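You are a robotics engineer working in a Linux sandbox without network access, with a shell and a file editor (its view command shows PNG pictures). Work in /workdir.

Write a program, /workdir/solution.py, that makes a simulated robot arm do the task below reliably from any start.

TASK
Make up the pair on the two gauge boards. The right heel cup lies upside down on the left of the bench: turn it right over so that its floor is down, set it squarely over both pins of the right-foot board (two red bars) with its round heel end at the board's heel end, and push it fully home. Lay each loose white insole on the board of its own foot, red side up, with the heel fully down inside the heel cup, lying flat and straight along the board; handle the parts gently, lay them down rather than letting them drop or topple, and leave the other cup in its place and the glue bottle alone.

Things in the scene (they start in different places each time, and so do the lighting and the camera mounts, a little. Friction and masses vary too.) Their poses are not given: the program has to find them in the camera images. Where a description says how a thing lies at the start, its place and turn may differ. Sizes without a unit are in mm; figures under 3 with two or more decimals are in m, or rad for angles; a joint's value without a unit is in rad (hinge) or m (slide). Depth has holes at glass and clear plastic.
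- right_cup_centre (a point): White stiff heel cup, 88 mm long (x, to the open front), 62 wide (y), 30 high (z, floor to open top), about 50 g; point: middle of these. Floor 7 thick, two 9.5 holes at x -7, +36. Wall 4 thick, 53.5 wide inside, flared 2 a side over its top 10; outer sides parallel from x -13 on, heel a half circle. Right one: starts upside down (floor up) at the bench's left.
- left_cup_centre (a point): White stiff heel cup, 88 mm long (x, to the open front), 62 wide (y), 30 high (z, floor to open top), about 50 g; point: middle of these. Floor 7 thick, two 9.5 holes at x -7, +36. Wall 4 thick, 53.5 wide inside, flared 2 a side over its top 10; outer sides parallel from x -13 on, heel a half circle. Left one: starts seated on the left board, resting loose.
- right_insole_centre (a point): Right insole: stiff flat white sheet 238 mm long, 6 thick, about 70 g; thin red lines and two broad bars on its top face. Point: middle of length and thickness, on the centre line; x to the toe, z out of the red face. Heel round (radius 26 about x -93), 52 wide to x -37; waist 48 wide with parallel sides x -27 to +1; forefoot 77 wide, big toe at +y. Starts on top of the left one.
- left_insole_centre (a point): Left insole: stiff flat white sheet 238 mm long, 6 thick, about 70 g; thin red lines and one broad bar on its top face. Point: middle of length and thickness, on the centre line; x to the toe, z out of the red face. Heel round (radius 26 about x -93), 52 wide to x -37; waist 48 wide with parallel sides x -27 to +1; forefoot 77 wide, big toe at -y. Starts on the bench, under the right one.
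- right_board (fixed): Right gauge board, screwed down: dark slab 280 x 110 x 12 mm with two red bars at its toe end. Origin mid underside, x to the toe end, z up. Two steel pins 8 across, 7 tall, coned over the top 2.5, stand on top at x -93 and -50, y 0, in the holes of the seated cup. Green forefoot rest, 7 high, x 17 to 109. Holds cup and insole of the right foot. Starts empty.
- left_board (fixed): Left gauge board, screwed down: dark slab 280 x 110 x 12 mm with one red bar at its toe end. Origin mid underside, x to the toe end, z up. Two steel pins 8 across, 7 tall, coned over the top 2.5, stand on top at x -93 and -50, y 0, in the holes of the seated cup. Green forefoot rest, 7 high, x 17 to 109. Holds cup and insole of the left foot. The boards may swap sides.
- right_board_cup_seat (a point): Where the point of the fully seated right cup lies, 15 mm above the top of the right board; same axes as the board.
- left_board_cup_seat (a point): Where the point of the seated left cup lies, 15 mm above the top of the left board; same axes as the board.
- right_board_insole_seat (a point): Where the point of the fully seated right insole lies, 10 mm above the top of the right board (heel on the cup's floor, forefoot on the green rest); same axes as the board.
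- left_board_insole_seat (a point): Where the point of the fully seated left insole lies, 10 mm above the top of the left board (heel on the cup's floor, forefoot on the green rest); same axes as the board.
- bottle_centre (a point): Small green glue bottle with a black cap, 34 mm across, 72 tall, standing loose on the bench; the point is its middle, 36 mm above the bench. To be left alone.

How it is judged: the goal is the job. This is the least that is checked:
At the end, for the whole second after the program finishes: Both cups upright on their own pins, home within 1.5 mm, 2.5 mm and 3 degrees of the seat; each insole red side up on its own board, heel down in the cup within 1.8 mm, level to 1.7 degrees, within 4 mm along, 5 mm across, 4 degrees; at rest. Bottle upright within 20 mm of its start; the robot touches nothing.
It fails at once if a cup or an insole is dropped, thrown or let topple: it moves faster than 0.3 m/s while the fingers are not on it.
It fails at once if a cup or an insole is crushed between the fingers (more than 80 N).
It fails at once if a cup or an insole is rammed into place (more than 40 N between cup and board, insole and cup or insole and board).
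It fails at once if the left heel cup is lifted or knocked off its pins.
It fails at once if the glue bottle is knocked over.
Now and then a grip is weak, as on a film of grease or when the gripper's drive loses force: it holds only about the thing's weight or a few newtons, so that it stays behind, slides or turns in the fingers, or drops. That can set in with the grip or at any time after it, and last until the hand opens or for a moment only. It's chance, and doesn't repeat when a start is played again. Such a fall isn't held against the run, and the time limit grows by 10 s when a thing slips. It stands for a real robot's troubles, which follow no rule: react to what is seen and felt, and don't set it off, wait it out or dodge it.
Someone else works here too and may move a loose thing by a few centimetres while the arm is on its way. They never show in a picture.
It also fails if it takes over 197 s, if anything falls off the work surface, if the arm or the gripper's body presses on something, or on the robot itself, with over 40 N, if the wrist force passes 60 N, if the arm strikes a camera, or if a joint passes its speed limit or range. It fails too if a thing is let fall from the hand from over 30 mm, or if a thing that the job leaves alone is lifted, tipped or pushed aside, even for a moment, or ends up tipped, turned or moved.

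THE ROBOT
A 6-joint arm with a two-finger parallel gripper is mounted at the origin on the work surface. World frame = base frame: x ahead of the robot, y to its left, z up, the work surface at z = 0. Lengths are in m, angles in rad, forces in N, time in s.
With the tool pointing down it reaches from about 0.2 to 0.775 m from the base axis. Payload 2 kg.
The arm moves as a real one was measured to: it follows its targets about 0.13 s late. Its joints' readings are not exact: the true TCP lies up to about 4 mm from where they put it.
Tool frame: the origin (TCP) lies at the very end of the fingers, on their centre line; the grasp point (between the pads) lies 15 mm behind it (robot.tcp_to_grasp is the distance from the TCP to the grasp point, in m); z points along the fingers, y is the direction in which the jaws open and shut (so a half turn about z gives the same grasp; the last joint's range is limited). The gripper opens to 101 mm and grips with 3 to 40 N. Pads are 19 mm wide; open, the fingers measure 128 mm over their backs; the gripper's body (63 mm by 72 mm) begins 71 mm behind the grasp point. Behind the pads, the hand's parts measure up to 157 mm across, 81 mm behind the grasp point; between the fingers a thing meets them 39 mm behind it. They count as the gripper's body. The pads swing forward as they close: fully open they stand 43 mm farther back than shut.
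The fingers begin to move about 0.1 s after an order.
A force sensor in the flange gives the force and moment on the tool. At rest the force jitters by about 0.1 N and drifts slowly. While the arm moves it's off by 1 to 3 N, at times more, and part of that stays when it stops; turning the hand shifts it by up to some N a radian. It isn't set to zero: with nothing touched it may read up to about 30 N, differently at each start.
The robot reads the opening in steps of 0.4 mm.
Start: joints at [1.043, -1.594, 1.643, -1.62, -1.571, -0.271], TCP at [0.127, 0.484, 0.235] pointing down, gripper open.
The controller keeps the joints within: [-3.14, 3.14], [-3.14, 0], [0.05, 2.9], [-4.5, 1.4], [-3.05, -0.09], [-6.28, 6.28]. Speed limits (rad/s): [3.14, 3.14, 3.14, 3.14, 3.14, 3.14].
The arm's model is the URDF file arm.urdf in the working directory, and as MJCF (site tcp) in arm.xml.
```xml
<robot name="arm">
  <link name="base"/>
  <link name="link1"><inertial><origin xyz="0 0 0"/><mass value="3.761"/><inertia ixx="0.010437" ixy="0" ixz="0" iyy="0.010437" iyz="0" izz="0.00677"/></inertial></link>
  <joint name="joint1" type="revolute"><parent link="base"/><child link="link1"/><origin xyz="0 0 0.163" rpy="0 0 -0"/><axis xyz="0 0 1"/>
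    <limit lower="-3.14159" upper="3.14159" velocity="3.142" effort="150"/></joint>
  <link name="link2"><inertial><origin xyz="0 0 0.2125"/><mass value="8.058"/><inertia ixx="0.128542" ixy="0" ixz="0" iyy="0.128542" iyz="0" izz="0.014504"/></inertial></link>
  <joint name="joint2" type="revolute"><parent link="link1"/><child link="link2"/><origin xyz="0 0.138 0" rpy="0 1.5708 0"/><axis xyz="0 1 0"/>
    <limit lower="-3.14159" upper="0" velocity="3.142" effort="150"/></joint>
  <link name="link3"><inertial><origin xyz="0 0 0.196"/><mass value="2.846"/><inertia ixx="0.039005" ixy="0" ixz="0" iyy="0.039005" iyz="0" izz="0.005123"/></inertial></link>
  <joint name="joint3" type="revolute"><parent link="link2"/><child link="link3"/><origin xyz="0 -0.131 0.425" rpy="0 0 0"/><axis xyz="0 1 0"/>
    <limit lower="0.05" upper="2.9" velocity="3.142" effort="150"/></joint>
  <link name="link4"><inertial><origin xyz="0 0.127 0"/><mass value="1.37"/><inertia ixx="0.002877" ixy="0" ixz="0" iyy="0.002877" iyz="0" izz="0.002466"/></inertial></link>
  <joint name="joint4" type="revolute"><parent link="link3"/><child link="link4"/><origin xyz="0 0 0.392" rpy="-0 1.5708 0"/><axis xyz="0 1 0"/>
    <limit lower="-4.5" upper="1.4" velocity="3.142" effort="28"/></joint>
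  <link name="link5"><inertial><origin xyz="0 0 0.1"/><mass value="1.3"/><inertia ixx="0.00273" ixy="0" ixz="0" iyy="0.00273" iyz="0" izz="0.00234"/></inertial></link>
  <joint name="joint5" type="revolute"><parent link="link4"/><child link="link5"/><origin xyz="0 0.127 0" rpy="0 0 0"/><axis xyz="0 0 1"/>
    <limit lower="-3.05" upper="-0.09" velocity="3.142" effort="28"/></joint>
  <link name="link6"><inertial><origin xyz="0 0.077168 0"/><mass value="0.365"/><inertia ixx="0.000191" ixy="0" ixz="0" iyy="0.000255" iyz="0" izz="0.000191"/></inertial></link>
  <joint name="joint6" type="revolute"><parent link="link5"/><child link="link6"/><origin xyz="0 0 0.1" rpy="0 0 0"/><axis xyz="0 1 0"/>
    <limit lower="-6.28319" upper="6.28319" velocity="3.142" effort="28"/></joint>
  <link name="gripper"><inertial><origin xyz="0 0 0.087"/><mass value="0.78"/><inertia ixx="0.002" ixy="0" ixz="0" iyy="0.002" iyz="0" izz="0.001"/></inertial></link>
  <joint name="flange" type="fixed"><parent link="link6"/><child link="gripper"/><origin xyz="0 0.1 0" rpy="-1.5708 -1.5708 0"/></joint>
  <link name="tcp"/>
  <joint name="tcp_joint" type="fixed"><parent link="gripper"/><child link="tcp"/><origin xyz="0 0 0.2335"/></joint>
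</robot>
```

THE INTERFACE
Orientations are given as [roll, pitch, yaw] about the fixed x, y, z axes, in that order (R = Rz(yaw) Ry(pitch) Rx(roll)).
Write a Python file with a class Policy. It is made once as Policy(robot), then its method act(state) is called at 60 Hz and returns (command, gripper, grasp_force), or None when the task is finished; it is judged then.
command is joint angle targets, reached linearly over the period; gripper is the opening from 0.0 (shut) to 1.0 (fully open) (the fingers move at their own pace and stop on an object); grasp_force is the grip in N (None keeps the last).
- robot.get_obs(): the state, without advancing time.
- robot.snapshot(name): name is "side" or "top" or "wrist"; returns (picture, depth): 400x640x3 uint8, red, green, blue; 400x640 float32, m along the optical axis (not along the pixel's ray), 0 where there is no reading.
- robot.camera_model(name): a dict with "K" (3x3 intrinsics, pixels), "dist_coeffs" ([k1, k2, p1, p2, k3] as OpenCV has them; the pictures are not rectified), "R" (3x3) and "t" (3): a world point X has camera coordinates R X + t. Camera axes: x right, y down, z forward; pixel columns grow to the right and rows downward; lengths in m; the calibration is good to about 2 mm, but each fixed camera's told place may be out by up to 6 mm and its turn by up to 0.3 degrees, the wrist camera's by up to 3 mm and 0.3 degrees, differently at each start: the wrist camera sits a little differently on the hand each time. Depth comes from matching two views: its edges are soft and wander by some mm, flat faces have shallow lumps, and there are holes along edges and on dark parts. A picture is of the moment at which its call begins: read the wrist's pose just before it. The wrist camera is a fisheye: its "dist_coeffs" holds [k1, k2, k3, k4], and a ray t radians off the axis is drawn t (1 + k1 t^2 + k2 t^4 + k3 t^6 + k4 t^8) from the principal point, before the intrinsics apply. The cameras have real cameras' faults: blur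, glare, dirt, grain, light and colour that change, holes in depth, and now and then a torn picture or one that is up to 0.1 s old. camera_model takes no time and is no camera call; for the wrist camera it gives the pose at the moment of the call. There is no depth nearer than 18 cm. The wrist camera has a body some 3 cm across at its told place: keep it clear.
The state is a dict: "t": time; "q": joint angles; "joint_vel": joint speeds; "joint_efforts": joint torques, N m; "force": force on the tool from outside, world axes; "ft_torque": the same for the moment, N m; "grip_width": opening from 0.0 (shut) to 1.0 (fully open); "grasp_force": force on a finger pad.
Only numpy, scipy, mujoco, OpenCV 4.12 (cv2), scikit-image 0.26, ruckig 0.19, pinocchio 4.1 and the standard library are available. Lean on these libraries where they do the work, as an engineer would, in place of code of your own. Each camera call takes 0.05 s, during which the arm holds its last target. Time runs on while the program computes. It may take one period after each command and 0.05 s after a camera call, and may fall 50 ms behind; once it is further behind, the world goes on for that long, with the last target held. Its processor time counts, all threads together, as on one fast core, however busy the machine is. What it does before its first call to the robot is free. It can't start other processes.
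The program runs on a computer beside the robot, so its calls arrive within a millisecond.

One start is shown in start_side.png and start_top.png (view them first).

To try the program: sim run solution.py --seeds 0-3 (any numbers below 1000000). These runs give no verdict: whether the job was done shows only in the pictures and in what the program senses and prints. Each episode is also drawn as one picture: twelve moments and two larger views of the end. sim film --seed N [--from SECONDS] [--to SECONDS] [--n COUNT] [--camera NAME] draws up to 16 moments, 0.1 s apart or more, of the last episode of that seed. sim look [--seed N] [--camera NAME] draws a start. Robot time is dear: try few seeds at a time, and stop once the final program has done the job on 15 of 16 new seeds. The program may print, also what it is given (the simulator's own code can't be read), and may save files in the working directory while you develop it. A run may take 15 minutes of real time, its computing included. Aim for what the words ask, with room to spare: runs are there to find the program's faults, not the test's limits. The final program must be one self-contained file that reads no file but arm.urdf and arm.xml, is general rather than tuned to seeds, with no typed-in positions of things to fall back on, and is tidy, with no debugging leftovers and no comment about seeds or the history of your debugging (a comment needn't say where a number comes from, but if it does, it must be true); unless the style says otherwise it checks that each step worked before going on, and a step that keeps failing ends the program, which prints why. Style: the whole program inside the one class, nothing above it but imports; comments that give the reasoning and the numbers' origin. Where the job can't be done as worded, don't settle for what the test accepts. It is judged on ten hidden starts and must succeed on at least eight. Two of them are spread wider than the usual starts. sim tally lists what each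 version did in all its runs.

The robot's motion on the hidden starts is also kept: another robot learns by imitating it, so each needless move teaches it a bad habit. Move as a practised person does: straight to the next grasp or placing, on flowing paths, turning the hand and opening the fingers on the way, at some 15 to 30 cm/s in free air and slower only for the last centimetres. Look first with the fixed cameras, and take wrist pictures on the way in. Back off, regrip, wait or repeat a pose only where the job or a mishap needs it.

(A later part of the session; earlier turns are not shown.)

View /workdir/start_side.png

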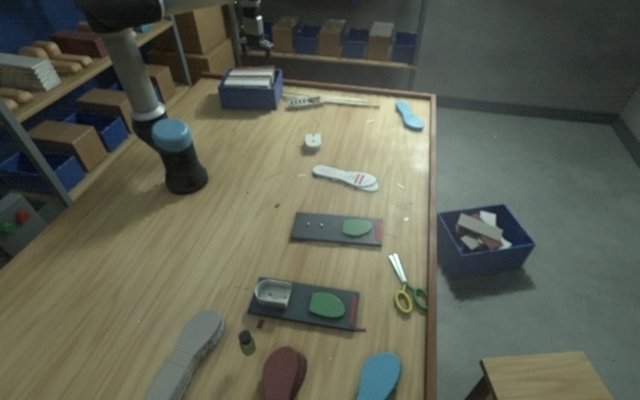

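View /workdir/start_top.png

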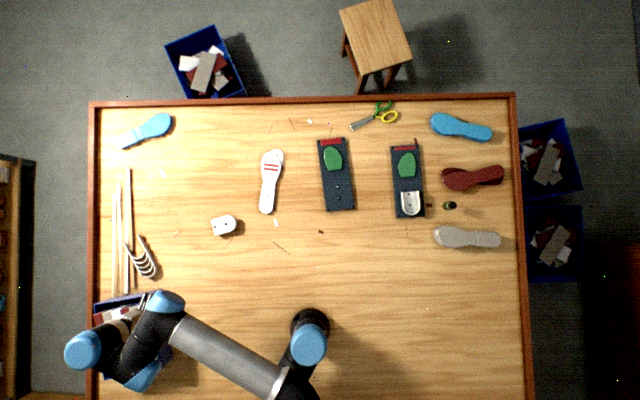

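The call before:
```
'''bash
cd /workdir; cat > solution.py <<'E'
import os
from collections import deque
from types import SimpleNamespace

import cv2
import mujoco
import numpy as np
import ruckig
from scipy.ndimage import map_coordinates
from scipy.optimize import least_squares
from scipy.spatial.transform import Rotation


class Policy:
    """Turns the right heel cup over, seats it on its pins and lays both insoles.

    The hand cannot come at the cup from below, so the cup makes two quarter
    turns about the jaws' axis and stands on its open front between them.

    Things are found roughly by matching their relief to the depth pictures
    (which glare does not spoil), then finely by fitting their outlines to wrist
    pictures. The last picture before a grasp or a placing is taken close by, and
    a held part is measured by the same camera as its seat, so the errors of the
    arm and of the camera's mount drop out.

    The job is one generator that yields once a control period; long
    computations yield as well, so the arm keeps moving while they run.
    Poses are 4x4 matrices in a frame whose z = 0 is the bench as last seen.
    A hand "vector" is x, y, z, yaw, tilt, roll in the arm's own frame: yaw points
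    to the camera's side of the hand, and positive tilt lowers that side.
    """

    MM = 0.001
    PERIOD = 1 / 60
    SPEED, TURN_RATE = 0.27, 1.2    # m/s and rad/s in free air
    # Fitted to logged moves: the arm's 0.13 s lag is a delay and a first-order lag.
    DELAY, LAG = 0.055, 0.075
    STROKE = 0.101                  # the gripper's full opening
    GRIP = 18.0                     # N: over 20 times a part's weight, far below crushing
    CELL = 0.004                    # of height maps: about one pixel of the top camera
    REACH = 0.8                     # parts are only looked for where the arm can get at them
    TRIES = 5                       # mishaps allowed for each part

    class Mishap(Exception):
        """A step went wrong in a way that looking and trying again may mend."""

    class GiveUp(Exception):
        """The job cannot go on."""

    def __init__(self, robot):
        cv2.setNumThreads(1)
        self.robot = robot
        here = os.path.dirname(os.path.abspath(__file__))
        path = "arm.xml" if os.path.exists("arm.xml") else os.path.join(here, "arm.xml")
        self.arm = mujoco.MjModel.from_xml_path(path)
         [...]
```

```text
   fit q 0.82 [ 0.2  -2.39  4.2 ] [0.01 0.04 0.04] -0.13
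    left board [(np.float64(0.04), [656, 18], -8), (np.float64(0.1), [483, -273], -176), (np.float64(0.1), [487, -271], 2)]
    right board [(np.float64(0.02), [486, -271], 2), (np.float64(0.11), [486, -273], -177), (np.float64(0.18), [486, -281], 19)]
    cup [(np.float64(0.05), [478, 359], 144), (np.float64(0.06), [474, 362], -33), (np.float64(0.07), [479, 359], 135)]
    right insole [(np.float64(0.06), [621, 218], -16), (np.float64(0.13), [618, 215], 157), (np.float64(0.26), [309, 687], 1)]
data/start_0_1228.pkl 0.48 6.28 22 0.025 [144.82 -50.56   0.13] [0.48 0.36 0.04]
   fit q 0.81 [-0.19 -0.46  3.59] [0.01 0.04 0.05] -0.02
    left board [(np.float64(0.03), [510, -287], 1), (np.float64(0.08), [594, -31], 175), (np.float64(0.09), [597, -29], -4)]
    right board [(np.float64(0.02), [596, -29], -4), (np.float64(0.09), [596, -31], 175), (np.float64(0.22), [604, -8], -25)]
    cup [(np.float64(0.05), [437, 432], 117), (np.float64(0.08), [433, 437], -61), (np.float64(0.09), [433, 436], -48)]
    right insole [(np.float64(0.08), [623, 102], 0), (np.float64(0.11), [619, 100], 173), (np.float64(0.14), [622, 111], -173)]
data/start_1_1716.pkl 0.48 9.39 22 0.03 [117.59 -50.37   0.38] [0.43 0.42 0.04]
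   fit q 0.93 [-0.41 -2.99  2.25] [0.01 0.   0.  ] -0.12
    left board [(np.float64(0.03), [644, 0], -5), (np.float64(0.09), [562, -219], 174), (np.float64(0.1), [566, -217], 0)]
    right board [(np.float64(0.02), [565, -218], -5), (np.float64(0.09), [564, -220], 174), (np.float64(0.16), [567, -228], 9)]
    cup [(np.float64(0.06), [550, 360], 152), (np.float64(0.08), [545, 363], -25), (np.float64(0.1), [545, 361], -8)]
    right insole [(np.float64(0.06), [585, 243], -3), (np.float64(0.12), [582, 239], 170), (np.float64(0.31), [320, 679], -162)]
data/start_2_1714.pkl 0.57 6.25 22 0.031 [152.61 -50.26  -0.29] [0.55 0.36 0.04]
   fit q 0.79 [-2.64 -1.05  3.25] [0.02 0.06 0.08] 0.03
    left board [(np.float64(0.04), [470, -205], 6), (np.float64(0.08), [554, 3], 179), (np.float64(0.08), [558, 6], 0)]
    right board [(np.float64(0.02), [558, 5], 0), (np.float64(0.1), [557, 3], 179), (np.float64(0.12), [557, 13], -13)]
    cup [(np.float64(0.04), [523, 368], 90), (np.float64(0.07), [523, 374], -90), (np.float64(0.08), [524, 373], -101)]
    right insole [(np.float64(0.06), [569, 221], 29), (np.float64(0.13), [566, 226], -148), (np.float64(0.3), [365, 698], -179)]
data/start_3_1713.pkl 0.48 6.94 22 0.016 [ 90.43 -50.22   0.53] [0.52 0.37 0.04]
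   fit q 0.86 [-0.19 -0.61  0.3 ] [0.01 0.06 0.09] -0.09
    left board [(np.float64(0.05), [621, -10], -5), (np.float64(0.1), [526, -226], 175), (np.float64(0.13), [528, -224], 0)]
    right board [(np.float64(0.02), [528, -224], -4), (np.float64(0.1), [528, -226], 175), (np.float64(0.14), [528, -230], 9)]
    cup [(np.float64(0.05), [464, 527], 163), (np.float64(0.08), [457, 529], -14), (np.float64(0.08), [458, 530], -24)]
    right insole [(np.float64(0.07), [527, 252], 31), (np.float64(0.15), [523, 247], -153), (np.float64(0.28), [381, 690], 179)]
data/start_4_1715.pkl 0.6 7.39 22 0.021 [163.33 -50.36  -0.15] [0.46 0.5  0.04]
   fit q 0.88 [ 0.91 -0.64  4.82] [0.01 0.05 0.07] -0.05
    left board [(np.float64(0.03), [647, -48], -2), (np.float64(0.1), [516, -205], 178), (np.float64(0.1), [518, -203], 0)]
    right board [(np.float64(0.03), [518, -203], -1), (np.float64(0.11), [520, -197], -11), (np.float64(0.12), [518, -205], 178)]
    cup [(np.float64(0.05), [621, 308], 104), (np.float64(0.06), [621, 309], 111), (np.float64(0.08), [620, 312], -70)]
    right insole [(np.float64(0.07), [538, 99], 1), (np.float64(0.11), [540, 99], 179), (np.float64(0.34), [295, 649], -142)]
data/start_5_3619.pkl 0.5 6.04 22 0.024 [103.89 -50.3    0.46] [0.6  0.31 0.04]
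   fit q 0.86 [-1.13 -0.46  3.33] [0.01 0.07 0.09] -0.1
    left board [(np.float64(0.04), [490, -170], -3), (np.float64(0.09), [592, -20], -175), (np.float64(0.1), [594, -18], 5)]
    right board [(np.float64(0.03), [594, -18], 4), (np.float64(0.11), [594, -20], -175), (np.float64(0.16), [598, -29], 20)]
    cup [(np.float64(0.07), [543, 317], 144), (np.float64(0.07), [543, 317], 150), (np.float64(0.09), [539, 320], -35)]
    right insole [(np.float64(0.06), [639, 197], -10), (np.float64(0.13), [641, 196], 170), (np.float64(0.34), [319, 673], -161)]
data/start_7_3622.pkl 0.5 5.86 22 0.024 [144.22 -50.24   0.13] [0.54 0.32 0.04]
   fit q 0.80 [0.84 1.07 1.11] [0.   0.01 0.01] -0.05
    left board [(np.float64(0.02), [467, -401], -2), (np.float64(0.09), [639, -66], 173), (np.float64(0.09), [642, -64], -6)]
    right board [(np.float64(0.03), [641, -64], -6), (np.float64(0.1), [641, -67], 173), (np.float64(0.18), [644, -76], 11)]
    cup [(np.float64(0.05), [487, 490], 121), (np.float64(0.1), [483, 494], -46), (np.float64(0.1), [486, 495], -67)]
    right insole [(np.float64(0.08), [442, 253], 14), (np.float64(0.15), [445, 244], -177), (np.float64(0.16), [441, 259], -160)]
data/start_6_3593.pkl 0.68 6.47 22 0.026 [121.45 -50.37   0.08] [0.47 0.49 0.04]
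   fit q 0.79 [-1.46 -1.23  3.2 ] [-0.01 -0.01 -0.02] -0.13
    left board [(np.float64(0.04), [546, 0], 2), (np.float64(0.09), [509, -255], 178), (np.float64(0.1), [511, -253], -1)]
    right board [(np.float64(0.02), [510, -253], -1), (np.float64(0.1), [510, -255], 178), (np.float64(0.14), [514, -242], -14)]
    cup [(np.float64(0.06), [474, 461], 129), (np.float64(0.1), [470, 466], -44), (np.float64(0.1), [472, 468], -61)]
    right insole [(np.float64(0.07), [548, 167], 8), (np.float64(0.12), [547, 166], -174), (np.float64(0.32), [295, 649], -142)]
data/start_8_3625.pkl 0.54 5.72 22 0.02 [129.34 -50.26   0.01] [0.47 0.46 0.04]
   fit q 0.80 [-2.61 -2.09  1.51] [0.02 0.07 0.1 ] -0.17
    left board [(np.float64(0.03), [518, -113], -5), (np.float64(0.09), [466, -299], -174), (np.float64(0.09), [468, -297], 5)]
    right board [(np.float64(0.02), [468, -298], 5), (np.float64(0.09), [469, -291], -2), (np.float64(0.11), [468, -299], -175)]
    cup [(np.float64(0.04), [456, 326], 89), (np.float64(0.09), [456, 333], -85), (np.float64(0.09), [458, 332], -99)]
    right insole [(np.float64(0.05), [593, 97], -6), (np.float64(0.16), [588, 95], 169), (np.float64(0.24), [303, 688], 4)]
data/start_9_5327.pkl 0.52 5.72 22 0.023 [ 89.18 -50.3    0.56] [0.46 0.33 0.04]
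   fit q 0.82 [-0.05 -3.41  1.75] [0.01 0.01 0.02] -0.1
    left board [(np.float64(0.05), [529, 19], -6), (np.float64(0.08), [496, -380], 175), (np.float64(0.12), [499, -379], 1)]
    right board [(np.float64(0.02), [498, -378], -4), (np.float64(0.1), [498, -380], 175), (np.float64(0.1), [501, -371], -13)]
    cup [(np.float64(0.06), [469, 278], 138), (np.float64(0.09), [465, 281], -33), (np.float64(0.09), [466, 282], -49)]
    right insole [(np.float64(0.06), [660, 162], 14), (np.float64(0.12), [660, 162], -166), (np.float64(0.24), [389, 696], 175)]
data/start_10_5342.pkl 0.54 5.4 22 0.022 [138.36 -50.16  -0.14] [0.47 0.28 0.04]
   fit q 0.88 [ 0.86 -0.8   3.31] [0.02 0.06 0.08] -0.06
    left board [(np.float64(0.03), [500, -203], 3), (np.float64(0.09), [544, -54], -173), (np.float64(0.12), [493, -206], -177)]
    right board [(np.float64(0.02), [546, -52], 6), (np.float64(0.1), [545, -54], -173), (np.float64(0.13), [547, -42], -5)]
    cup [(np.float64(0.06), [449, 318], 102), (np.float64(0.09), [447, 321], -72), (np.float64(0.1), [450, 322], -87)]
    right insole [(np.float64(0.07), [638, 196], 16), (np.float64(0.14), [637, 201], -160), (np.float64(0.15), [632, 187], -173)]
data/start_11_5315.pkl 0.59 5.63 22 0.027 [102.15 -50.46   0.09] [0.44 0.32 0.04]
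```

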